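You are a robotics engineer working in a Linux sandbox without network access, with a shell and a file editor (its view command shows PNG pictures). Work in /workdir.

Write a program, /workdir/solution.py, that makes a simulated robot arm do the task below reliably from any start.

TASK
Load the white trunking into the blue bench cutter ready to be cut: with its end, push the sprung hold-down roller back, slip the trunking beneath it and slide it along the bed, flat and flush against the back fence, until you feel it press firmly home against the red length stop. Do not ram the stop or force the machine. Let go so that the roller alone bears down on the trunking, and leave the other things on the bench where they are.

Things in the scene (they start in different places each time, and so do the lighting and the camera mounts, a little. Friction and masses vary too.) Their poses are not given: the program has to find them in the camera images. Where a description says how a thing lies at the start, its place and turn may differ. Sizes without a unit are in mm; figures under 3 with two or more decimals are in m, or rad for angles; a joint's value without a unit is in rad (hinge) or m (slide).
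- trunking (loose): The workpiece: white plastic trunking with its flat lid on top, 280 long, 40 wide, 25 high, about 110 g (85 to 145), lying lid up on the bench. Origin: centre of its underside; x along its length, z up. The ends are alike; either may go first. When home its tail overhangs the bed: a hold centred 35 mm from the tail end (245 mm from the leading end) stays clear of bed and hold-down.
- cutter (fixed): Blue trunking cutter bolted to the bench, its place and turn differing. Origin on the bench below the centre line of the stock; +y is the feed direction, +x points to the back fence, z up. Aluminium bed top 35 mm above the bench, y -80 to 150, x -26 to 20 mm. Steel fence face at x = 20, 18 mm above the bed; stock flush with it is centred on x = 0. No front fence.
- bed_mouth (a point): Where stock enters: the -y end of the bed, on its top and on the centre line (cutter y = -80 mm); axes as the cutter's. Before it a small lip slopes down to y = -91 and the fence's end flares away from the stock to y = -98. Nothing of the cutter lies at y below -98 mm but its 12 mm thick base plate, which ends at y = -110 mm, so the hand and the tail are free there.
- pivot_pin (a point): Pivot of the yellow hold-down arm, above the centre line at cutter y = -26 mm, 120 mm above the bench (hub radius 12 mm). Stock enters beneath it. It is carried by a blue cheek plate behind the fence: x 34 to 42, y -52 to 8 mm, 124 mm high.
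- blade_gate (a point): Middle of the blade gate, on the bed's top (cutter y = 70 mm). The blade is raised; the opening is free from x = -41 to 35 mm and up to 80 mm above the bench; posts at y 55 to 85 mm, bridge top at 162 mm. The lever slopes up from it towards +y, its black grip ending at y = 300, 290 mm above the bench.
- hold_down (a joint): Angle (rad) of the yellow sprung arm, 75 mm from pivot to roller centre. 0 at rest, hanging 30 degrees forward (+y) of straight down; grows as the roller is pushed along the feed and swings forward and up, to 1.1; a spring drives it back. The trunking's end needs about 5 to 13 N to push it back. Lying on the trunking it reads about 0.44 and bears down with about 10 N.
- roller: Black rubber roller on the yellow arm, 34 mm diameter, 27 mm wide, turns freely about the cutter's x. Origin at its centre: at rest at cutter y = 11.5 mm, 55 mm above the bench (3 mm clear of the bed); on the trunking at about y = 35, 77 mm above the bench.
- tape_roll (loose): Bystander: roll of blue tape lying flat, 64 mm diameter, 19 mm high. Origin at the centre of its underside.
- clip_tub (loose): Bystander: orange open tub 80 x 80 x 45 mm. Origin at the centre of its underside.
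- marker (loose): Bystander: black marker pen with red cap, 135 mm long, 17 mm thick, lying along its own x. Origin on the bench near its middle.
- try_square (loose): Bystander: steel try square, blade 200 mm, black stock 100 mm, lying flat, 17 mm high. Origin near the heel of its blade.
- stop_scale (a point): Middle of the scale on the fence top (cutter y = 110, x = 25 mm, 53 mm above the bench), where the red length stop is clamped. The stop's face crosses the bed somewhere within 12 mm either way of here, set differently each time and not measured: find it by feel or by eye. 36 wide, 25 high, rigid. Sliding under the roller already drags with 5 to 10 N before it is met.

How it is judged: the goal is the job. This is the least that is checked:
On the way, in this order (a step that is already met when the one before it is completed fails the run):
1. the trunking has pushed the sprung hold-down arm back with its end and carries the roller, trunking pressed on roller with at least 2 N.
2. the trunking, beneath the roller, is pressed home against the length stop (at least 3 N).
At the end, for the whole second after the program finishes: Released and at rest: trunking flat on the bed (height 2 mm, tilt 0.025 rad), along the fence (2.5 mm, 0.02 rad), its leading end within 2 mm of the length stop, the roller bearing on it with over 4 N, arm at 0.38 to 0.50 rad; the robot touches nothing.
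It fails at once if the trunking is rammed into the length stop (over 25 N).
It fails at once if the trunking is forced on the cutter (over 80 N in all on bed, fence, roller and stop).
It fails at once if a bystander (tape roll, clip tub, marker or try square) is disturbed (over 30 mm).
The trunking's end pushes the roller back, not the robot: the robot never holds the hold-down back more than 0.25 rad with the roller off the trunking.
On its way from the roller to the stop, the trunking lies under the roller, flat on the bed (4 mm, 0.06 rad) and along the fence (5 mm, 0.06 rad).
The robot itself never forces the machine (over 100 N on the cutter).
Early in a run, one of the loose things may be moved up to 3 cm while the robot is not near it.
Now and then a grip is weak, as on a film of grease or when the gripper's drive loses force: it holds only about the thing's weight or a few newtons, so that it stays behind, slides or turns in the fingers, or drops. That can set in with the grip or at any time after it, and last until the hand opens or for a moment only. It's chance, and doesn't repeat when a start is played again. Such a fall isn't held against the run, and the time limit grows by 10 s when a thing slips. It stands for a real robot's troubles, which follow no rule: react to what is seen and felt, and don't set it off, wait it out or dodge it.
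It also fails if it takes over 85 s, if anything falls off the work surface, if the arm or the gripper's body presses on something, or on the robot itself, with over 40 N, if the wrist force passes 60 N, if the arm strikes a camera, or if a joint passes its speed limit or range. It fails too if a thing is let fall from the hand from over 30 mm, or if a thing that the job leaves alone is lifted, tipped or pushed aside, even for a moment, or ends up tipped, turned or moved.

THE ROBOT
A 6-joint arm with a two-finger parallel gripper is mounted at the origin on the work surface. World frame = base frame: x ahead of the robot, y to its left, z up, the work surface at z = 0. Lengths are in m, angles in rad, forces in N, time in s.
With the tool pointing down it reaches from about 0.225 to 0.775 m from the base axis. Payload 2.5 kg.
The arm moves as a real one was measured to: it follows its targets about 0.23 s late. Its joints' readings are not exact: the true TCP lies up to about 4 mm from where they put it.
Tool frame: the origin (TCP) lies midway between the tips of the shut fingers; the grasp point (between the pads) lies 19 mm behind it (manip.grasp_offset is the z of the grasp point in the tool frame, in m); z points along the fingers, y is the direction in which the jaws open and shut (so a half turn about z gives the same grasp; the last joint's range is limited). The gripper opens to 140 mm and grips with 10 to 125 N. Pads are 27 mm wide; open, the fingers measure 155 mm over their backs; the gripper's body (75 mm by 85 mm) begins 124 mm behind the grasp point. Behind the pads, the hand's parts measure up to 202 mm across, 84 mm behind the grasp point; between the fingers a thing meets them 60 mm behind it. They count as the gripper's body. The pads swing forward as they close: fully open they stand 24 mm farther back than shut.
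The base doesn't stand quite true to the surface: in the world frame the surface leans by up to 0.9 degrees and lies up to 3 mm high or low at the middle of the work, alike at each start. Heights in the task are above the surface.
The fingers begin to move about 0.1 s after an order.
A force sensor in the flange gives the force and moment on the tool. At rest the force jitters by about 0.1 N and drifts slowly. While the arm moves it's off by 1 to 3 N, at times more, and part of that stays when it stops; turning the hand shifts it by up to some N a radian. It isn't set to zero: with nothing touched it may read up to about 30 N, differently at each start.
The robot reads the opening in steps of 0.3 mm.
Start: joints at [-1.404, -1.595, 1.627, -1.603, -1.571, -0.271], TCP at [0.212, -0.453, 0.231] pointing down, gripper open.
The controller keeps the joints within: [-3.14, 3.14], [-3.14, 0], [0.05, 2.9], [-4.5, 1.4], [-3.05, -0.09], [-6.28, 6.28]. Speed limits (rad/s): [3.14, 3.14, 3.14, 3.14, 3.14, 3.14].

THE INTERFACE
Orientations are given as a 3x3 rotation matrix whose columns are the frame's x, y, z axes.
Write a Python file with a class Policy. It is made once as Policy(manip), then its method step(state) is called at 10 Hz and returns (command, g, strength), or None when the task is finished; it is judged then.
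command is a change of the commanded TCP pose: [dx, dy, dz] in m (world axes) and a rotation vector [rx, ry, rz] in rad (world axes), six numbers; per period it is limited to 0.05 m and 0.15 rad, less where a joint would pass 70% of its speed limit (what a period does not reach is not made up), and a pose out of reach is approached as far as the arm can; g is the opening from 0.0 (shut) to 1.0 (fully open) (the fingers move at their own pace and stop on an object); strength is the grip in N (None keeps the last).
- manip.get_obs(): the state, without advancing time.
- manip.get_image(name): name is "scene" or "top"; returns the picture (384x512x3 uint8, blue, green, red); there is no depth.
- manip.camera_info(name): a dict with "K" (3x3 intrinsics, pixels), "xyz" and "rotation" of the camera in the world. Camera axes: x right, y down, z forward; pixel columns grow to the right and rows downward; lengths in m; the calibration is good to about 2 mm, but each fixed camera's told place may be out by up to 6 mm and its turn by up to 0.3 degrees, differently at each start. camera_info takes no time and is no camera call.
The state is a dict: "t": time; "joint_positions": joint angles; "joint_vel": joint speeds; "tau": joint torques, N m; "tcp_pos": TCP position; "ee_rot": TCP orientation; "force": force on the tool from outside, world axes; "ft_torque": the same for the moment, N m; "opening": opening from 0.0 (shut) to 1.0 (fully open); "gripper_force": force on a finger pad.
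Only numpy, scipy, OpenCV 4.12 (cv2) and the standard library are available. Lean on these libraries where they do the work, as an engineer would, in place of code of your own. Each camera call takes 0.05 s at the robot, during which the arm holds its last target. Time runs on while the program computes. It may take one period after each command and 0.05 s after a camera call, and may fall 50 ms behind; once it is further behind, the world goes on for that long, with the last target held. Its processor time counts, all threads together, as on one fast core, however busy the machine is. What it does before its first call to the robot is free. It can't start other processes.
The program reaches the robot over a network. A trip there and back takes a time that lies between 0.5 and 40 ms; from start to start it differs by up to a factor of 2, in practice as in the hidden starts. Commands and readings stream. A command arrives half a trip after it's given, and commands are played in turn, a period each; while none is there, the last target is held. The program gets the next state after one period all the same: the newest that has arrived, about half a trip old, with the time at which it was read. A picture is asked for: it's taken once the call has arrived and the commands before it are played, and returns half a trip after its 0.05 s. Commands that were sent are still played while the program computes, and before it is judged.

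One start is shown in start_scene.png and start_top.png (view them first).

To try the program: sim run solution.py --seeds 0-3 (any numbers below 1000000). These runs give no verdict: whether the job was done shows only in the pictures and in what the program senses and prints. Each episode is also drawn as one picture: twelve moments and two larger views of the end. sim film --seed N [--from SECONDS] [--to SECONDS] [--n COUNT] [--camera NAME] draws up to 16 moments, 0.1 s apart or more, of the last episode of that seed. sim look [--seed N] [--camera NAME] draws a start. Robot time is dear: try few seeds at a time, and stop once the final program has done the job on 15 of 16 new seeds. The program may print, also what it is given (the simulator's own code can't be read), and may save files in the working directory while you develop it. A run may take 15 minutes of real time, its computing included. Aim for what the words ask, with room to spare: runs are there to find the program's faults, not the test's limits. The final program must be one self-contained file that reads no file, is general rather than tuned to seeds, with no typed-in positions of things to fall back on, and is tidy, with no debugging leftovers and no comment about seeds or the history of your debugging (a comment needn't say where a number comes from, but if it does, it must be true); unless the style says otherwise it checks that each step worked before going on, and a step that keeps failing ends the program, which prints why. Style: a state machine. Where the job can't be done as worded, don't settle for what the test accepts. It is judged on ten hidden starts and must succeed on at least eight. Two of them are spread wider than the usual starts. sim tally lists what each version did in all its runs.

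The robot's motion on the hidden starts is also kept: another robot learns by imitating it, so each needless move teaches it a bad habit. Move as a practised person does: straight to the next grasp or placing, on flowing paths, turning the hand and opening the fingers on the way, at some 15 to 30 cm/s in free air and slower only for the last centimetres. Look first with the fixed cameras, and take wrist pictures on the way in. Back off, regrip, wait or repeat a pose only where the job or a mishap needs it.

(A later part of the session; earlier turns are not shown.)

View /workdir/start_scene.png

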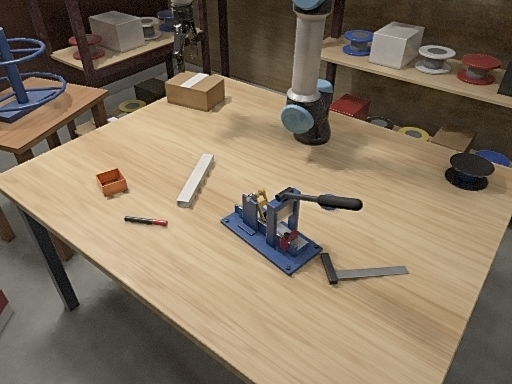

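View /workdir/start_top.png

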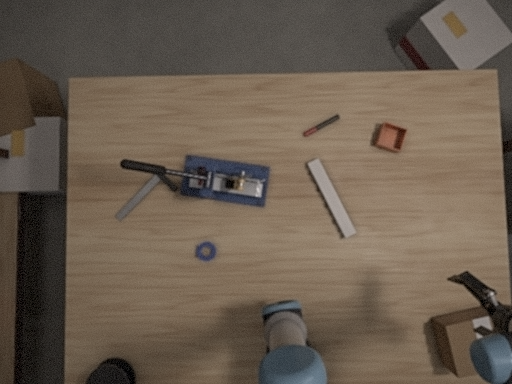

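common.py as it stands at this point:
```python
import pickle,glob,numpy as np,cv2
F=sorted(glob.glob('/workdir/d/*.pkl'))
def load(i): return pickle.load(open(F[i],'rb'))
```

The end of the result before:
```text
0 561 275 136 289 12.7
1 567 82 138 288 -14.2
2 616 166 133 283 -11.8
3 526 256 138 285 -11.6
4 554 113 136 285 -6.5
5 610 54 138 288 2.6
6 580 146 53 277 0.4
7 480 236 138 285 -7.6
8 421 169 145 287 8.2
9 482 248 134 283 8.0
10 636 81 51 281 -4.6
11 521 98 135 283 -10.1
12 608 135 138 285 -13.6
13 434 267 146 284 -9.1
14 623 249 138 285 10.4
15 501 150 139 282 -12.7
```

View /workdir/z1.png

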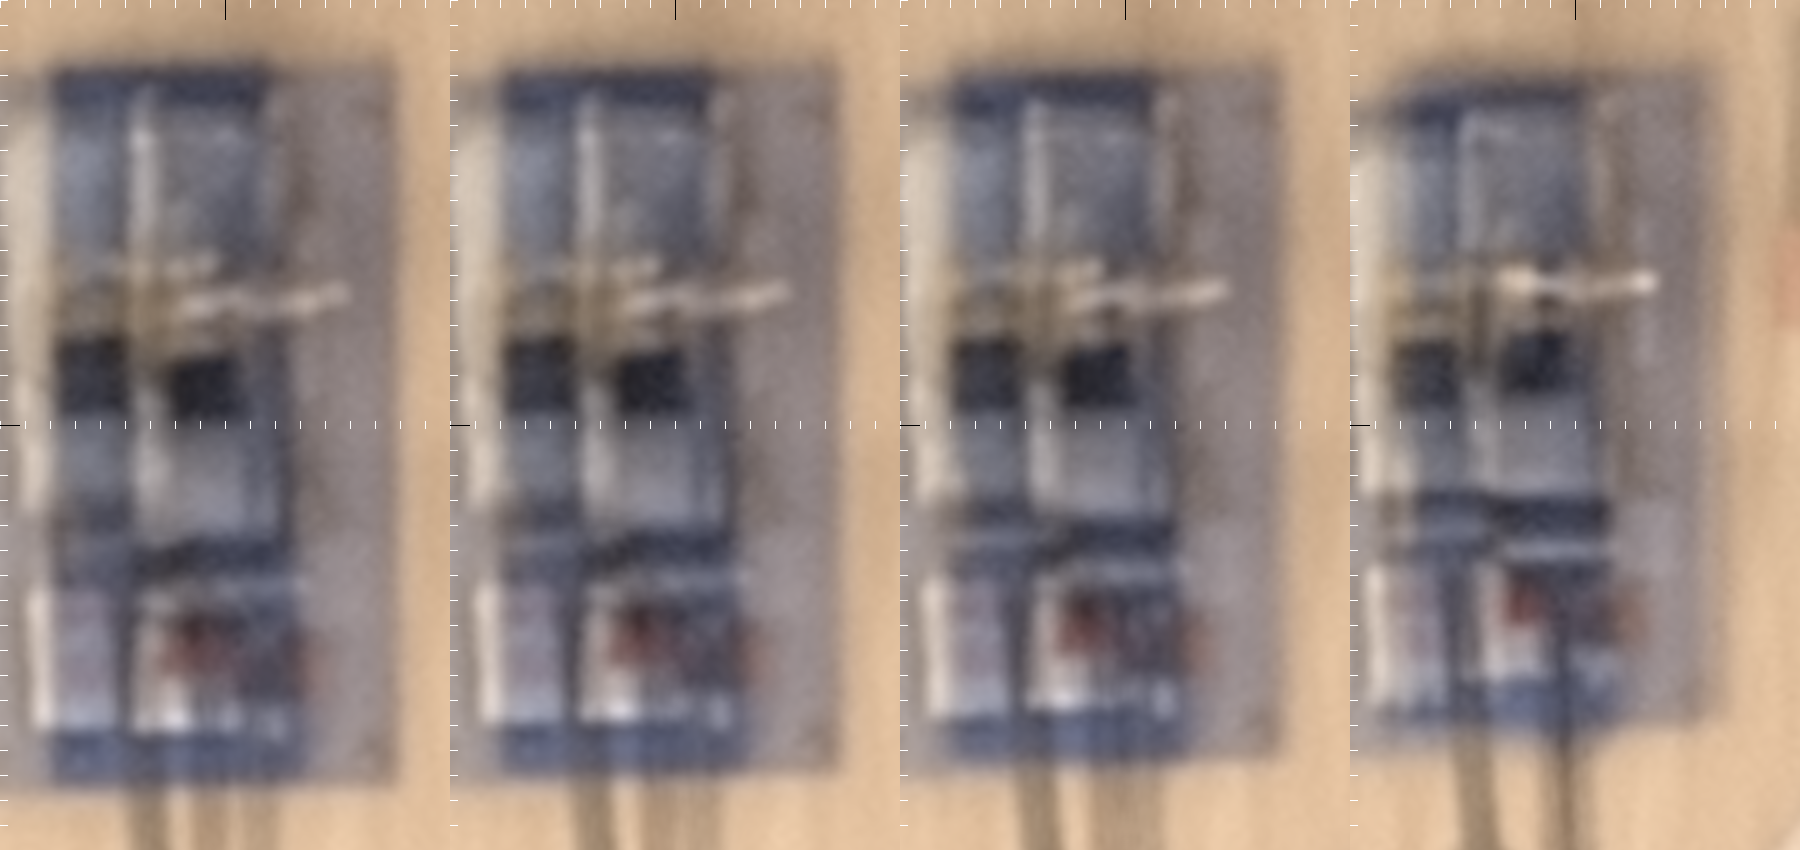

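```bash
cd /workdir; cat > p2.py <<'E'
from common import *
from scipy.optimize import least_squares
from scipy.ndimage import map_coordinates
def proj(ci,P):
    q=(P-ci['xyz'])@ci['rotation']; return q[...,:2]/q[...,2:]*ci['K'][0,0]+ci['K'][:2,2]
def ortho(im,ci,o,yaw,z,xs,ys):
    X,Y=np.meshgrid(xs,ys); c,s=np.cos(yaw),np.sin(yaw)
    P=np.stack([o[0]+c*X-s*Y,o[1]+s*X+c*Y,0*X+z],-1); uv=proj(ci,P).astype(np.float32)
    return cv2.remap(im,uv[...,0],uv[...,1],cv2.INTER_CUBIC)
def coarse(f,w,l,res):
    best=(-1e9,)
    n=int((l+.05)/res)//2; g=np.arange(-n,n+1)*res; X,Y=np.meshgrid(g,g)
    for a in np.radians(np.arange(-90,90,4)):
        u=np.abs(np.cos(a)*X+np.sin(a)*Y)-w/2; v=np.abs(-np.sin(a)*X+np.cos(a)*Y)-l/2
        e=np.maximum(u,v); i=(e<0)&(e>-.025); o=(e>.002)&(e<.02)
        r=cv2.filter2D(f,-1,(i/i.sum()-o/o.sum()).astype(np.float32))
        _,m,_,loc=cv2.minMaxLoc(r)
        if m>best[0]: best=(m,loc,a)
    return best
def rect(p,z,n=(10,24)):
    x,y,a,w,l=p; c,s=np.cos(a),np.sin(a); R=np.array([[c,-s,0],[s,c,0],[0,0,1]])
    P=[];N=[]
    for sg in(-1,1):
        for t in np.linspace(-.46,.46,n[1]): P.append([sg*w/2,t*l,z]);N.append([sg,0,0])
        for t in np.linspace(-.35,.35,n[0]): P.append([t*w,sg*l/2,z]);N.append([0,sg,0])
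    return np.array(P)@R.T+[x,y,0],np.array(N)@R.T
def fit(f,ci,p,z,free):
    p=np.array(p,float)
    for rng in(4,2.5,2):
        P,N=rect(p,z); uv=proj(ci,P); T=np.cross(N,[0,0,1]); t=proj(ci,P+T*.001)-uv; t/=np.linalg.norm(t,axis=1)[:,None]
        n=t[:,::-1]*[1,-1]; n*=np.sign(((proj(ci,P+N*.001)-uv)*n).sum(1))[:,None]
        s=np.arange(-rng,rng+.01,.1)
        def samp(o): q=uv[:,None]+n[:,None]*(s+o)[None,:,None]; return map_coordinates(f,[q[...,1],q[...,0]],order=1)
        g=samp(-.7)-samp(.7); k=g.argmax(1); ok=(k>0)&(k<len(s)-1)&(g.max(1)>.4*np.median(g.max(1))); e=uv+n*s[k][:,None]
        def r(x):
            q=p.copy();q[:free]=x; return ((proj(ci,rect(q,z)[0])-e)*n).sum(1)[ok]
        o=least_squares(r,p[:free],loss='cauchy',f_scale=.3); p[:free]=o.x
    return p,np.median(abs(o.fun))
blue=lambda im:(im[...,0]-im[...,2])/(im.sum(2)+30)
white=lambda im:np.log(im.min(2)+10)
if __name__=='__main__':
  acc={}
  for i in range(16):
    d=load(i); im=np.mean(d['top'][:2],0).astype(np.float32); ci=d['top_i']; sc=np.mean(d['scene'][:1],0).astype(np.float32)
    xs=np.arange(.2,.95,.005);ys=np.arange(-.6,.65,.005)
    m,loc,a=coarse(np.clip(blue(ortho(im,ci,(0,0),0,.012,xs,ys)),-.1,.05),.132,.28,.005)
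    f=cv2.GaussianBlur(im,(0,0),.7); fs=cv2.GaussianBlur(sc,(0,0),.7)
    p,e=fit(f[...,0]*0-f[...,2],ci,[xs[loc[0]],ys[loc[1]],a,.132,.28],.012,5)
    p1,e1=fit(f[...,0]-f[...,2],ci,p,.012,5)
    q,e2=fit(fs[...,0]-fs[...,2],d['scene_i'],p,.012,5)
    np.set_printoptions(precision=1,suppress=True,linewidth=200)
    print(i,'%.2f'%m,p*1e3,'%.2f'%e,(p1-p)*1e3,'%.2f'%e1,(q-p)*1e3,'%.2f'%e2)
    m,loc,a=coarse(np.clip(blue(ortho(im,ci,(0,0),0,.025,xs,ys)),-1,0)*3+0*white(ortho(im,ci,(0,0),0,.025,xs,ys)),.04,.28,.005)
    t,e=fit(white(f),ci,[xs[loc[0]],ys[loc[1]],a,.04,.28],.025,5)
    t2,e2=fit(white(fs),d['scene_i'],t,.025,5)
    print('      T','%.2f'%m,t*1e3,'%.2f'%e,(t2-t)*1e3,'%.2f'%e2)
    for z in (.012,.035,.06,.12):
        acc.setdefault(z,[]).append(ortho(im,ci,p[:2],p[2],z,np.arange(-.09,.09,.0004),np.arange(-.17,.17,.0004)))
  out=[]
  for z in acc:
    m=np.clip(np.mean(acc[z],0)*1.6,0,255).astype(np.uint8)
    for x in range(0,450,25): m[:8,x]=255; m[421:429,x]=255
    for y in range(0,850,25): m[y,:8]=255
    m[:20,225]=0; m[425,:20]=0
    out.append(m)
  cv2.imwrite('z1.png',np.hstack(out))
  m=np.mean(acc[.035],0)
  for name,pr,ax in(('x@far',m[690:715].mean((0,2)),np.arange(-90,90,.4)),('x@near',m[150:230].mean((0,2)),np.arange(-90,90,.4)),('y',m[:,150:185].mean((1,2)),np.arange(-170,170,.4))):
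    g=np.gradient(cv2.GaussianBlur(pr[:,None],(0,0),2)[:,0]); print(name,[(round(float(ax[k]),1),round(float(g[k]),1)) for k in range(1,len(g)-1) if abs(g[k])>.5 and abs(g[k])>=max(abs(g[k-1]),abs(g[k+1]))])
E
python3 p2.py
```

View /workdir/z1.png

```text
0 0.11 [561.4 273.2 220.6 141.2 289.2] 0.19 [-0.6 -0.   6.7 -2.4 -1.2] 0.11 [1180.6  234.   126.3 2440.8 -276.9] 0.17
      T 0.22 [ 592.4 -221.1  855.7   40.6  280.7] 0.11 [13.2 -1.3  1.4  3.1 -3.2] 0.10
1 0.11 [ 568.    81.5 -246.3  143.2  291.5] 0.27 [-0.7  0.3  1.8 -3.8 -1.2] 0.12 [0.  2.2 2.5 0.3 4.6] 0.12
      T 0.22 [ 495.7 -339.1 1279.5   45.3  282.2] 0.18 [ 0.9 10.3 14.2 25.8  2.8] 0.12
2 0.12 [ 615.8  166.4 -203.6  140.2  289.8] 0.20 [ 0.2  0.4 -0.2 -1.8 -0.1] 0.11 [-0.5  8.4 -4.5  1.6  3.6] 0.12
      T 0.22 [ 439.5 -191.9 1025.    44.   280.7] 0.09 [-5.2  5.2 15.8 -2.3 -0.3] 0.18
3 0.11 [ 526.7  256.  -213.6  139.9  287.9] 0.17 [-0.4  0.2  2.5 -1.2  0.1] 0.11 [ -3.    0.5 -10.1   8.   10.7] 0.16
      T 0.22 [ 510.2 -127.2 1055.5   41.5  278.5] 0.11 [-7.6 -9.3 16.9  2.6  5.3] 0.10
4 0.12 [ 554.2  112.9 -110.7  139.9  288.4] 0.18 [ 0.2 -0.4 -1.3 -1.7  0.4] 0.11 [ 4.  -2.9  0.3  6.7  8.2] 0.14
      T 0.24 [ 528.3 -385.  -509.3   43.8  283.3] 0.11 [  1.2 -14.    1.4  -1.4   9.4] 0.10
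5 0.11 [609.3  54.4  46.3 143.1 289.6] 0.22 [ 1.  -0.4 -4.  -3.6  1. ] 0.10 [  7.8   9.  -12.3   3.5   3.2] 0.20
      T 0.21 [ 454.6 -364.7 1047.3   47.5  283.1] 0.12 [ -50.4  -85.2   13.9 -206.7   -2. ] 0.19
6 0.12 [536.  146.5 -61.8 140.4 289.1] 0.18 [-0.4 -0.5  0.6 -1.  -0.5] 0.11 [ 6.5 -0.1  0.7  5.5  4.4] 0.11
      T 0.22 [ 457.2 -267.4 -611.2   43.7  282.7] 0.18 [ 3.1 -3.6 -7.8 -1.6  4.8] 0.11
7 0.12 [ 480.8  236.  -135.   140.   289.8] 0.19 [ 0.1 -0.1  3.8 -0.2 -1. ] 0.11 [  2.1   7.2 -10.9   7.9   3. ] 0.15
      T 0.25 [ 519.1 -361.3  259.5   42.6  283.2] 0.11 [ -7.5   2.3 -11.3  -0.6   0.1] 0.12
8 0.10 [425.1 169.2 145.  141.8 289.8] 0.19 [-0.1 -0.6 -1.9 -1.9 -0.1] 0.10 [14.2  3.8 -5.6  4.6  2.4] 0.18
      T 0.17 [ 412.8 -357.6 1516.7   43.   282.4] 0.11 [ 3.4 -2.5  3.2  1.9  3.4] 0.11
9 0.11 [482.4 249.5 137.1 139.3 288.9] 0.11 [-0.1 -0.4  1.  -0.9  0.1] 0.10 [-1.4  1.6  6.2  4.4  1.9] 0.15
      T 0.21 [ 496.6 -201.5 -546.7   42.2  281.3] 0.11 [-4.2  2.7 -2.6 -0.7  1.9] 0.10
10 0.11 [ 591.8   86.1 -117.2  140.9  291.4] 0.18 [ 0.1 -0.2 -2.1 -1.9 -0.8] 0.11 [-5.9 -0.5 -8.9  2.   5.3] 0.16
      T 0.23 [ 542.6 -192.5  793.4   43.1  282.7] 0.11 [-11.5  -5.8   0.   -0.4  -2.4] 0.12
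11 0.11 [ 521.2   97.2 -178.9  141.7  290.6] 0.21 [-0.5 -0.4  1.3 -2.5 -0.8] 0.09 [ 8.1  7.4 -3.5  3.6  3.8] 0.13
      T 0.21 [ 400.2 -325.6  596.4   41.1  281.4] 0.08 [  4.1   3.8 -13.8   3.4  -2. ] 0.18
12 0.11 [ 607.5  135.6 -229.3  142.7  290.7] 0.24 [-0.3 -1.1 -4.7 -3.4 -1.8] 0.12 [ 11.3  -2.2 -12.    1.5   6.2] 0.12
      T 0.21 [ 573.3  215.5 -248.6   56.4  448.2] 0.49 [ -1.    0.4 -11.6   3.1  -5.5] 0.60
13 0.11 [ 439.4  266.7 -161.9  139.7  289.5] 0.17 [ 0.1 -1.1  1.5 -1.3 -0.7] 0.11 [11.6 -1.4 -8.8  6.8  1.6] 0.16
      T 0.22 [  506.6  -172.4 -1373.7    44.    278.5] 0.10 [ 6.6 -3.4  4.4 -1.6  4.1] 0.09
14 0.11 [621.  249.3 183.6 145.8 290.7] 0.21 [ 2.1 -0.6 -1.9 -5.6 -1.4] 0.11 [ 8.6  4.3 -4.7  3.2 -2.1] 0.18
      T 0.23 [ 596.9 -172.8   -1.7   45.6  281.9] 0.09 [  4.6   5.9 -12.   -4.   -1. ] 0.10
15 0.11 [ 503.9  149.7 -227.6  143.3  291.5] 0.20 [ 0.  -0.5  0.2 -3.  -1.4] 0.10 [ 6.4  9.  -5.9  1.2 -0.5] 0.10
      T 0.18 [ 404.2 -201.3  457.4   41.5  283. ] 0.10 [  1.2  10.1 -11.7   2.   -4.1] 0.10
x@far [(-84.0, -0.6), (-70.8, -1.6), (-46.4, -0.7), (-38.4, 3.7), (-29.2, -0.7), (-17.2, -1.2), (-6.8, -0.9), (-0.4, -1.0), (11.6, 1.4), (20.8, -1.2), (68.4, 1.8)]
x@near [(-70.8, -1.8), (-47.6, -0.9), (-38.4, 4.4), (-6.0, -0.6), (3.2, -1.2), (11.2, 1.3), (20.0, -2.8), (68.0, 1.9)]
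y [(-143.2, -2.1), (-127.6, 2.6), (-117.6, 0.7), (-112.4, 0.8), (-53.2, -0.9), (-32.4, -1.5), (-5.6, 1.8), (3.2, 0.8), (10.4, 0.5), (29.6, -1.4), (41.6, -0.6), (57.6, 1.1), (76.4, 0.7), (96.8, 1.1), (116.4, -3.6), (123.6, 0.6), (140.4, 1.3)]
```

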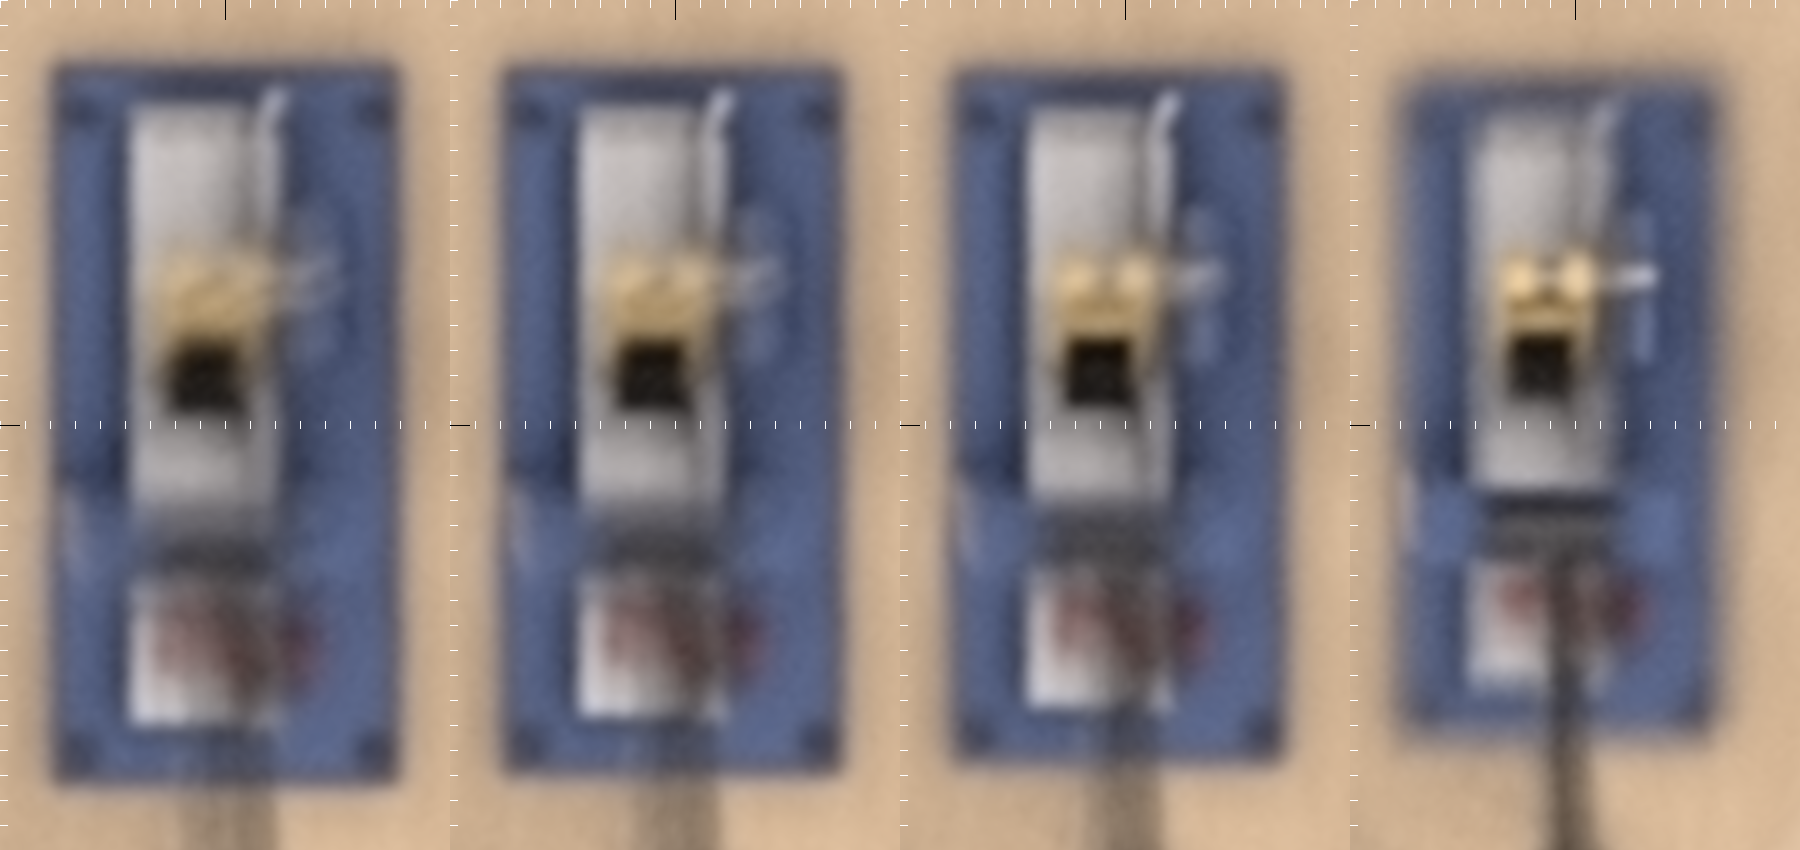

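```bash
cd /workdir; mkdir -p logs; cat > probe.py <<'E'
import numpy as np, pickle, time
from scipy.spatial.transform import Rotation as Ro
class Policy:
    def __init__(s,m): s.m=m; s.g=None; s.log=[]
    def go(s,p,v,rot=0):
        d=np.array(p)-s.c; n=max(3,int(np.linalg.norm(d)/v*15)); u=np.linspace(0,1,n+1); u=np.diff(u*u*(3-2*u))
        for k in u: yield np.r_[d*k,0,0,rot*k]
    def run(s):
        for i,p in enumerate([(.4,-.4),(.58,-.42),(.6,0.02),(.36,0.0),(.72,.1)]):
            yield from s.go([*s.c[:2],.07],.2) if i else ()
            yield from s.go([*p,.07],.25,1.0 if i==0 else 0)
            yield from s.go([*p,.01],.15)
            for _ in range(6): yield np.zeros(6)
            f0=s.st['force'].copy(); T=[]
            while s.st['force'][2]-f0[2]<3 and s.c[2]>-.015:
                yield np.array([0,0,-.0004,0,0,0]); T.append((s.c[2]*1e3,s.st['tcp_pos'][2]*1e3,s.st['force'][2]-f0[2]))
            for _ in range(6):
                yield np.zeros(6); T.append((s.c[2]*1e3,s.st['tcp_pos'][2]*1e3,s.st['force'][2]-f0[2]))
            print(p,np.round(T[-10:],2).tolist())
    def step(s,st):
        s.st=st
        if s.g is None: s.c=st['tcp_pos'].copy(); s.g=s.run()
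        c=next(s.g,None)
        if c is None:
            pickle.dump(s.log,open('/workdir/logs/probe%d.pkl'%time.time_ns(),'wb')); return None
        s.c=s.c+c[:3]; s.log.append((st,s.c.copy()))
        return c,0.,40
E
sim run probe.py --seeds 0; sim run probe.py --seeds 3; python3 -c "
import pickle,glob,numpy as np
np.set_printoptions(precision=3,suppress=True,linewidth=200)
L=pickle.load(open(sorted(glob.glob('logs/probe*'))[0],'rb'))
for st,c in L[:110]: print('%.2f'%st['t'],(c*1e3).round(1),(st['tcp_pos']*1e3).round(1),(st['force']-L[0][0]['force']).round(1),st['ft_torque']-L[0][0]['ft_torque'],round(st['opening'],3),round(st['gripper_force'],1))
"
```

```text
seed 0: stopped at 13.09 s: the arm or the gripper's body pressed on something with over 40 N (gripper body on cutter_c11) (13.09 s)
  peaks (forces smoothed over 0.04 s; joint_speed as a share of its limit): {'wrist_N': 38.94, 'joint_speed': 0.22}
  printed:
    (0.4, -0.4) [[5.2, 6.2, 0.29], [4.8, 5.8, -0.04], [4.4, 5.4, 0.39], [4.0, 5.13, 6.49], [4.0, 5.06, 13.2], [4.0, 5.02, 16.93], [4.0, 5.02, 18.8], [4.0, 4.97, 19.15], [4.0, 5.01, 19.67], [4.0, 5.01, 19.97]]
    (0.58, -0.42) [[4.4, 5.37, 0.53], [4.0, 4.99, 0.35], [3.6, 4.58, 0.58], [3.2, 4.34, 4.77], [3.2, 4.27, 8.82], [3.2, 4.24, 11.16], [3.2, 4.21, 11.85], [3.2, 4.22, 12.59], [3.2, 4.2, 12.58], [3.2, 4.19, 12.76]]
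seed 0 drawn, picture: /workdir/pics/film_17_0.png
1 run
seed 3: stopped at 6.77 s: the force at the wrist passed 60 N (6.77 s)
  peaks (forces smoothed over 0.04 s; joint_speed as a share of its limit): {'wrist_N': 64.11, 'joint_speed': 0.22}
  printed:
    (0.4, -0.4) [[5.2, 6.21, 0.68], [4.8, 5.81, 0.35], [4.4, 5.41, 0.43], [4.0, 5.11, 6.13], [4.0, 5.07, 12.62], [4.0, 5.01, 17.34], [4.0, 5.0, 19.02], [4.0, 4.99, 19.92], [4.0, 5.0, 20.29], [4.0, 5.0, 20.39]]
seed 3 drawn, picture: /workdir/pics/film_18_3.png
1 run
Traceback (most recent call last):
  File "<string>", line 4, in <module>
    L=pickle.load(open(sorted(glob.glob('logs/probe*'))[0],'rb'))
                       ~~~~~~~~~~~~~~~~~~~~~~~~~~~~~~~~^^^
IndexError: list index out of range
```

```bash
cd /workdir; python3 -c "
from common import *
print(load(0)['top_i']['xyz'],load(1)['top_i']['xyz'])"
sed -i 's/\[(.4,-.4),(.58,-.42),(.6,0.02),(.36,0.0),(.72,.1)\]/[(.4,-.4),(.36,-.15),(.36,.15),(.6,0.0),(.73,.1)]/; s/,.07\]/,.1]/g; s/\[\*p,.01\]/[*p,.009]/; s/-.0004/-.0003/' probe.py; sim run probe.py --seeds 1; python3 -c "
import pickle,glob,numpy as np
np.set_printoptions(precision=3,suppress=True,linewidth=200)
L=pickle.load(open(sorted(glob.glob('logs/probe*'))[0],'rb'))
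for st,c in L[:110]: print('%.2f'%st['t'],(c*1e3).round(1),(st['tcp_pos']*1e3).round(1),(st['force']-L[0][0]['force']).round(1),st['ft_torque']-L[0][0]['ft_torque'],round(st['opening'],3),round(st['gripper_force'],1))
"
```

```text
[0.46105013 0.1195744  1.2275495 ] [0.46186476 0.0990158  1.24578795]
seed 1: ran (34.92 s)
  peaks (forces smoothed over 0.04 s; joint_speed as a share of its limit): {'wrist_N': 34.84, 'joint_speed': 0.23}
  printed:
    (0.4, -0.4) [[5.1, 5.85, -0.24], [4.8, 5.52, -0.35], [4.5, 5.24, 0.4], [4.2, 5.13, 5.9], [4.2, 5.1, 10.58], [4.2, 5.05, 13.81], [4.2, 5.02, 15.29], [4.2, 5.01, 15.68], [4.2, 5.02, 15.87], [4.2, 5.0, 16.19]]
    (0.36, -0.15) [[3.3, 4.04, -0.1], [3.0, 3.74, 0.24], [2.7, 3.42, -0.07], [2.4, 3.16, 3.3], [2.4, 3.06, 13.97], [2.4, 3.01, 20.2], [2.4, 3.01, 22.93], [2.4, 3.01, 23.92], [2.4, 3.0, 24.38], [2.4, 3.01, 24.7]]
    (0.36, 0.15) [[1.2, 1.94, 0.87], [0.9, 1.63, 0.39], [0.6, 1.35, 0.28], [0.3, 1.16, 11.24], [0.3, 1.12, 21.37], [0.3, 1.05, 27.53], [0.3, 1.05, 30.43], [0.3, 1.05, 31.6], [0.3, 1.03, 32.15], [0.3, 1.04, 32.5]]
    (0.6, 0.0) [[0.9, 1.62, 0.01], [0.6, 1.33, -0.21], [0.3, 1.05, -0.42], [0.0, 0.84, 4.08], [0.0, 0.77, 8.88], [0.0, 0.75, 11.55], [0.0, 0.74, 12.35], [0.0, 0.73, 12.96], [0.0, 0.73, 13.22], [0.0, 0.71, 13.12]]
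    (0.73, 0.1) [[-0.3, 0.45, -0.13], [-0.6, 0.11, -0.05], [-0.9, -0.19, 0.28], [-1.2, -0.3, 3.55], [-1.2, -0.36, 6.28], [-1.2, -0.42, 8.01], [-1.2, -0.4, 9.04], [-1.2, -0.39, 9.22], [-1.2, -0.43, 9.29], [-1.2, -0.42, 9.39]]
seed 1 drawn, picture: /workdir/pics/film_19_1.png
1 run
0.00 [ 214.7 -452.1  229.3] [ 212.  -452.9  231.2] [0. 0. 0.] [0. 0. 0.] 1.0 0.0
0.09 [ 222.4 -449.9  223.9] [ 212.  -452.8  231.2] [ 0.  -0.2 -0. ] [ 0.001  0.007 -0.015] 1.0 0.0
0.19 [ 234.2 -446.6  215.7] [ 212.7 -452.7  230.7] [-0.4  0.2 -0.4] [-0.036  0.054  0.003] 0.885 0.0
0.29 [ 249.3 -442.4  205.2] [ 215.6 -451.9  228.7] [-0.3 -0.1  0.3] [-0.042  0.071 -0.012] 0.706 0.0
0.39 [ 266.8 -437.4  192.9] [ 222.  -450.2  224.3] [-1.2 -0.2  1.1] [-0.027  0.066 -0.013] 0.528 0.0
0.49 [ 286.  -432.1  179.6] [ 231.9 -447.7  217.3] [-0.6  0.6  1.2] [-0.037  0.052 -0.016] 0.35 0.0
0.59 [ 306.  -426.4  165.6] [ 245.2 -444.1  208.2] [-0.1  1.   0.3] [-0.015  0.04  -0.016] 0.171 0.0
0.69 [ 326.  -420.8  151.6] [ 261.1 -439.9  197.1] [ 0.2  1.2 -1.2] [-0.024  0.039 -0.008] 0.007 0.0
0.79 [ 345.2 -415.4  138.2] [ 279.  -435.1  184.6] [0.3 1.3 0.2] [-0.02   0.027 -0.005] 0.0 0.0
0.89 [ 362.7 -410.5  126. ] [ 298.  -429.8  171.4] [0.8 0.8 0.2] [-0.027 -0.001  0.011] 0.0 0.0
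0.99 [ 377.8 -406.2  115.5] [ 317.3 -424.4  157.9] [1.4 1.3 0.3] [-0.007 -0.021  0.002] 0.0 0.0
1.09 [ 389.6 -402.9  107.3] [ 336.2 -419.1  144.8] [-0.3  2.9  0.5] [-0.022 -0.024 -0.008] 0.0 0.0
1.19 [ 397.3 -400.8  101.9] [ 353.8 -414.   132.4] [ 0.7  2.4 -1. ] [-0.01  -0.058 -0.019] 0.0 0.0
1.29 [ 400. -400.  100.] [ 369.3 -409.4  121.6] [1.5 2.8 1.7] [-0.014 -0.051 -0.008] 0.0 0.0
1.39 [ 400.  -400.    96.9] [ 381.8 -405.6  112.8] [ 3.   3.4 -0.3] [-0.011 -0.093 -0.028] 0.0 0.0
1.49 [ 400.  -400.    88.5] [ 390.7 -402.8  106.5] [1.7 3.7 0.4] [ 0.001 -0.069 -0.011] 0.0 0.0
1.59 [ 400.  -400.    76.4] [ 395.8 -401.3  102.2] [ 1.1  4.5 -0.3] [ 0.005 -0.048 -0.015] 0.0 0.0
1.69 [ 400.  -400.    62.1] [ 398.2 -400.6   97.2] [1.2 3.1 0.3] [ 0.009 -0.009 -0.02 ] 0.0 0.0
1.79 [ 400.  -400.    46.9] [ 399.4 -400.4   89.8] [0.2 4.2 1.1] [-0.004  0.011 -0.016] 0.0 0.0
1.89 [ 400.  -400.    32.6] [ 399.9 -400.4   79.4] [1.4 3.2 1.7] [-0.009 -0.003 -0.014] 0.0 0.0
1.99 [ 400.  -400.    20.5] [ 400.1 -400.4   66.8] [1.3 3.7 0.5] [-0.006 -0.007 -0.026] 0.0 0.0
2.09 [ 400.  -400.    12.1] [ 400.2 -400.4   52.9] [ 2.1  3.5 -0.4] [-0.016  0.013 -0.004] 0.0 0.0
2.19 [ 400. -400.    9.] [ 400.2 -400.3   39.3] [ 2.5  4.7 -0.6] [-0.004  0.016 -0.006] 0.0 0.0
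2.29 [ 400. -400.    9.] [ 400.1 -400.2   27.3] [2.6 4.1 0.6] [-0.014 -0.001 -0.012] 0.0 0.0
2.39 [ 400. -400.    9.] [ 400.  -400.1   18.5] [1.9 3.9 0.3] [-0.024  0.011 -0.002] 0.0 0.0
2.49 [ 400. -400.    9.] [ 400.  -400.    13.3] [ 1.5  4.  -0.2] [-0.036  0.001 -0.015] 0.0 0.0
2.59 [ 400. -400.    9.] [ 400.  -400.    10.9] [ 1.5  4.  -0.2] [-0.02   0.006 -0.002] 0.0 0.0
2.69 [ 400. -400.    9.] [ 400.  -400.     9.8] [1.4 3.5 0. ] [-0.01   0.017 -0.019] 0.0 0.0
2.79 [ 400. -400.    9.] [ 400.  -400.     9.3] [1.4 3.5 0. ] [-0.014  0.013 -0.   ] 0.0 0.0
2.89 [ 400.  -400.     8.7] [ 400.  -400.     9.1] [1.2 3.5 0.2] [-0.011  0.007 -0.012] 0.0 0.0
2.99 [ 400.  -400.     8.4] [ 400.  -400.     9.1] [1.1 3.5 0. ] [-0.016  0.018 -0.009] 0.0 0.0
3.09 [ 400.  -400.     8.1] [ 400. -400.    9.] [1.2 3.9 0.1] [-0.019  0.001 -0.004] 0.0 0.0
3.19 [ 400.  -400.     7.8] [ 400.  -400.     8.8] [ 1.4  3.5 -0.2] [-0.024 -0.001 -0.009] 0.0 0.0
3.29 [ 400.  -400.     7.5] [ 400.  -400.     8.5] [ 1.8  4.  -0.2] [-0.015 -0.003 -0.002] 0.0 0.0
3.39 [ 400.  -400.     7.2] [ 400.  -400.     8.2] [1.2 3.6 0.1] [-0.014  0.003 -0.022] 0.0 0.0
3.49 [ 400.  -400.     6.9] [ 400.  -400.     7.9] [1.4 3.5 0. ] [-0.024  0.    -0.028] 0.0 0.0
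3.59 [ 400.  -400.     6.6] [ 400.  -400.     7.6] [ 1.5  3.9 -0.2] [-0.016  0.008 -0.012] 0.0 0.0
3.69 [ 400.  -400.     6.3] [ 400.  -400.     7.3] [ 1.4  3.5 -0. ] [-0.004  0.01  -0.004] 0.0 0.0
3.79 [ 400. -400.    6.] [ 400. -400.    7.] [ 1.6  4.1 -0.2] [-0.006  0.003 -0.018] 0.0 0.0
3.89 [ 400.  -400.     5.7] [ 400.  -400.     6.7] [ 1.5  3.7 -0. ] [-0.018  0.016 -0.004] 0.0 0.0
3.99 [ 400.  -400.     5.4] [ 400.  -400.     6.4] [1.2 3.8 0. ] [-0.009  0.031 -0.013] 0.0 0.0
4.09 [ 400.  -400.     5.1] [ 400.  -400.     6.2] [ 1.3  4.2 -0.2] [-0.016  0.009 -0.005] 0.0 0.0
4.19 [ 400.  -400.     4.8] [ 400.  -400.     5.8] [1.1 3.7 0. ] [-0.016  0.027 -0.011] 0.0 0.0
4.29 [ 400.  -400.     4.5] [ 400.  -400.     5.5] [ 1.3  3.9 -0.1] [-0.014  0.004 -0.006] 0.0 0.0
4.39 [ 400.  -400.     4.2] [ 400.  -400.     5.2] [0.9 3.8 0.6] [ 0.006  0.042 -0.008] 0.0 0.4
4.49 [ 400.  -400.     4.2] [ 400.  -400.1    5.1] [-0.4  6.1  6.1] [ 0.706  0.603 -0.03 ] -0.0 3.2
4.59 [ 400.  -400.     4.2] [ 400.  -400.1    5.1] [-1.8  7.7 10.8] [ 1.353  1.102 -0.038] -0.0 5.7
4.69 [ 400.  -400.     4.2] [ 400.  -400.2    5. ] [-2.7  8.7 14.1] [ 1.75   1.444 -0.056] -0.0 7.1
4.79 [ 400.  -400.     4.2] [ 400.  -400.1    5. ] [-3.1  9.5 15.5] [ 1.945  1.582 -0.048] -0.0 7.7
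4.89 [ 400.  -400.     4.2] [ 400.  -400.1    5. ] [-3.2 10.  15.9] [ 2.007  1.649 -0.058] -0.0 8.0
4.99 [ 400.  -400.     4.2] [ 400.  -400.1    5. ] [-3.5  9.4 16.1] [ 2.051  1.669 -0.054] -0.0 8.1
5.09 [ 400.  -400.     9.5] [ 400.  -400.1    5. ] [-3.4  9.6 16.4] [ 2.063  1.692 -0.046] -0.0 8.2
5.19 [ 400.  -400.    23.2] [ 400.1 -400.1    5.1] [-3.   9.  14.7] [ 1.857  1.521 -0.032] -0.0 7.3
5.29 [ 400.  -400.    41.9] [ 400.  -400.     5.8] [ 0.8  3.3 -0.9] [-0.01  -0.    -0.014] -0.0 0.0
5.39 [ 400.  -400.    62.3] [ 399.9 -399.9   10.8] [ 0.8  3.1 -1.9] [-0.022  0.018 -0.028] -0.0 0.0
5.49 [ 400. -400.   81.] [ 400.  -400.    21.5] [ 2.   3.4 -1.2] [-0.009  0.004 -0.015] -0.0 0.0
5.59 [ 400.  -400.    94.7] [ 400.2 -400.2   36.7] [ 1.8  4.3 -1.1] [ 0.007  0.028 -0.022] -0.0 0.0
5.69 [ 400. -400.  100.] [ 400.3 -400.5   54.4] [ 1.2  2.9 -1. ] [-0.019  0.023 -0.001] -0.0 0.0
5.79 [ 399.5 -396.8  100. ] [ 400.4 -400.6   71.5] [ 1.4  3.6 -0.5] [-0.017  0.02   0.001] -0.0 0.0
5.89 [ 398.1 -387.9  100. ] [ 400.3 -400.5   85. ] [ 1.1  3.6 -0.4] [-0.016  0.003 -0.011] -0.0 0.0
5.99 [ 395.8 -374.   100. ] [ 400.1 -399.6   93.2] [0.  2.3 0.3] [-0.078  0.011 -0.019] -0.0 0.0
6.09 [ 393.  -356.1  100. ] [ 399.4 -396.    97. ] [1.9 3.1 0.1] [-0.098  0.003 -0.006] -0.0 0.0
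6.19 [ 389.6 -335.2  100. ] [ 398.2 -388.5   98.8] [ 1.6  3.4 -0.1] [-0.105  0.001 -0.018] -0.0 0.0
6.29 [ 385.9 -312.   100. ] [ 396.4 -376.7   99.6] [ 2.1  2.5 -0.2] [-0.093  0.004 -0.006] -0.0 0.0
6.39 [ 382.  -287.5  100. ] [ 394.  -360.9  100. ] [1.  3.5 0.2] [-0.088  0.01  -0.023] -0.0 0.0
6.49 [ 378.  -262.5  100. ] [ 391.1 -341.9  100.3] [ 2.1  1.8 -1. ] [-0.067 -0.006 -0.008] -0.0 0.0
6.59 [ 374.1 -238.   100. ] [ 387.8 -320.3  100.5] [ 1.2  2.6 -0.3] [-0.054 -0.002 -0.029] -0.0 0.0
6.69 [ 370.4 -214.8  100. ] [ 384.3 -297.   100.6] [0.3 1.4 1.6] [-0.031  0.023 -0.027] -0.0 0.0
6.79 [ 367.  -193.9  100. ] [ 380.5 -272.8  100.7] [ 0.8  3.1 -1.6] [-0.017  0.018 -0.018] -0.0 0.0
6.89 [ 364.2 -176.   100. ] [ 376.8 -248.7  100.7] [ 1.7  2.  -0.6] [ 0.004 -0.005 -0.022] -0.0 0.0
6.99 [ 361.9 -162.1  100. ] [ 373.  -225.7  100.7] [ 1.6  3.2 -0.3] [ 0.021  0.016 -0.018] -0.0 0.0
7.09 [ 360.5 -153.2  100. ] [ 369.6 -204.4  100.6] [ 1.3  4.  -0.1] [ 0.049  0.005 -0.024] -0.0 0.0
7.19 [ 360. -150.  100.] [ 366.5 -186.   100.5] [ 0.8  4.2 -0.5] [ 0.06   0.008 -0.011] -0.0 0.0
7.29 [ 360.  -150.    96.9] [ 364.  -171.1  100.3] [ 1.5  2.2 -0.2] [ 0.091  0.034 -0.035] -0.0 0.0
7.39 [ 360.  -150.    88.5] [ 362.1 -160.8  100.2] [ 1.   2.7 -0.1] [ 0.079  0.03  -0.034] -0.0 0.0
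7.49 [ 360.  -150.    76.4] [ 361.1 -155.    99.4] [1.4 3.4 0.8] [ 0.043  0.022 -0.024] -0.0 0.0
7.59 [ 360.  -150.    62.1] [ 360.6 -152.2   96.1] [1.2 3.2 0.5] [ 0.026  0.016 -0.014] -0.0 0.0
7.69 [ 360.  -150.    46.9] [ 360.4 -151.1   89.3] [1.3 2.6 0.8] [ 0.011  0.009 -0.011] -0.0 0.0
7.79 [ 360.  -150.    32.6] [ 360.4 -150.7   79.2] [0.7 2.4 1.7] [-0.003  0.011 -0.017] -0.0 0.0
7.89 [ 360.  -150.    20.5] [ 360.4 -150.5   66.6] [ 1.6  3.5 -0. ] [-0.017  0.002 -0.029] -0.0 0.0
7.99 [ 360.  -150.    12.1] [ 360.4 -150.4   52.8] [1.3 3.8 1.9] [-0.025  0.    -0.002] -0.0 0.0
8.09 [ 360. -150.    9.] [ 360.4 -150.4   39.2] [1.2 3.6 0.3] [-0.009  0.014 -0.004] -0.0 0.0
8.19 [ 360. -150.    9.] [ 360.3 -150.3   27.3] [ 1.4  4.5 -0.9] [-0.02   0.005 -0.004] -0.0 0.0
8.29 [ 360. -150.    9.] [ 360.1 -150.1   18.5] [0.6 3.6 0.8] [-0.044  0.001 -0.014] -0.0 0.0
8.39 [ 360. -150.    9.] [ 360.  -150.    13.3] [1.5 3.1 0.2] [-0.014  0.007 -0.015] -0.0 0.0
8.49 [ 360. -150.    9.] [ 360.  -150.    10.9] [ 1.9  3.6 -0.2] [-0.015 -0.006 -0.001] -0.0 0.0
8.59 [ 360. -150.    9.] [ 360.  -150.     9.8] [1.4 3.5 0.2] [-0.03   0.009 -0.019] -0.0 0.0
8.69 [ 360. -150.    9.] [ 360.  -150.     9.3] [1.2 3.3 0.3] [-0.029  0.012 -0.026] -0.0 0.0
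8.79 [ 360.  -150.     8.7] [ 360.  -150.     9.1] [1.4 3.8 0.4] [ 0.003  0.003 -0.012] -0.0 0.0
8.89 [ 360.  -150.     8.4] [ 360.  -150.     9.1] [1.5 3.1 0.5] [-0.029 -0.007 -0.007] -0.0 0.0
8.99 [ 360.  -150.     8.1] [ 360. -150.    9.] [1.3 3.7 0.3] [-0.019  0.003 -0.014] -0.0 0.0
9.09 [ 360.  -150.     7.8] [ 360.  -150.     8.7] [1.3 3.3 0.3] [-0.016 -0.002  0.002] -0.0 0.0
9.19 [ 360.  -150.     7.5] [ 360.  -150.     8.5] [1.5 3.3 0.7] [-0.02  -0.002 -0.004] -0.0 0.0
9.29 [ 360.  -150.     7.2] [ 360.  -150.     8.2] [1.1 4.1 0.5] [-0.018  0.015 -0.011] -0.0 0.0
9.39 [ 360.  -150.     6.9] [ 360.  -150.     7.9] [1.2 3.5 0.3] [-0.006  0.012 -0.025] -0.0 0.0
9.49 [ 360.  -150.     6.6] [ 360.  -150.     7.6] [1.3 3.6 0.3] [-0.016 -0.002 -0.026] -0.0 0.0
9.59 [ 360.  -150.     6.3] [ 360.  -150.     7.3] [1.4 3.5 0.6] [-0.022  0.001 -0.01 ] -0.0 0.0
9.69 [ 360. -150.    6.] [ 360. -150.    7.] [1.8 3.6 0.6] [-0.01   0.01  -0.008] -0.0 0.0
9.79 [ 360.  -150.     5.7] [ 360.  -150.     6.7] [1.4 3.3 0.9] [-0.01   0.003 -0.014] -0.0 0.0
9.89 [ 360.  -150.     5.4] [ 360.  -150.     6.4] [1.6 3.2 0.7] [-0.024 -0.014  0.001] -0.0 0.0
9.99 [ 360.  -150.     5.1] [ 360.  -150.     6.1] [0.8 3.3 0.2] [-0.014  0.     0.002] -0.0 0.0
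10.09 [ 360.  -150.     4.8] [ 360.  -150.     5.8] [1.6 3.5 0.5] [-0.021 -0.001 -0.012] -0.0 0.0
10.19 [ 360.  -150.     4.5] [ 360.  -150.     5.5] [1.6 3.7 0.6] [-0.031 -0.008 -0.006] -0.0 0.0
10.29 [ 360.  -150.     4.2] [ 360.  -150.     5.2] [2.  3.1 0.4] [-0.023 -0.007 -0.019] -0.0 0.0
10.39 [ 360.  -150.     3.9] [ 360.  -150.     4.9] [1.4 3.2 0.2] [-0.017  0.008 -0.019] -0.0 0.0
10.49 [ 360.  -150.     3.6] [ 360.  -150.     4.6] [1.5 3.3 0.4] [-0.02   0.012 -0.009] -0.0 0.0
10.59 [ 360.  -150.     3.3] [ 360.  -150.     4.3] [1.5 3.4 0.3] [-0.01  -0.007 -0.006] -0.0 0.0
10.69 [ 360. -150.    3.] [ 360. -150.    4.] [1.7 3.2 0.3] [-0.026  0.009 -0.006] -0.0 0.0
10.79 [ 360.  -150.     2.7] [ 360.  -150.     3.7] [1.8 3.3 0.7] [-0.017  0.    -0.022] -0.0 0.0
10.89 [ 360.  -150.     2.4] [ 360.  -150.     3.4] [1.8 3.6 0.4] [-0.027  0.01  -0.012] -0.0 0.0
```

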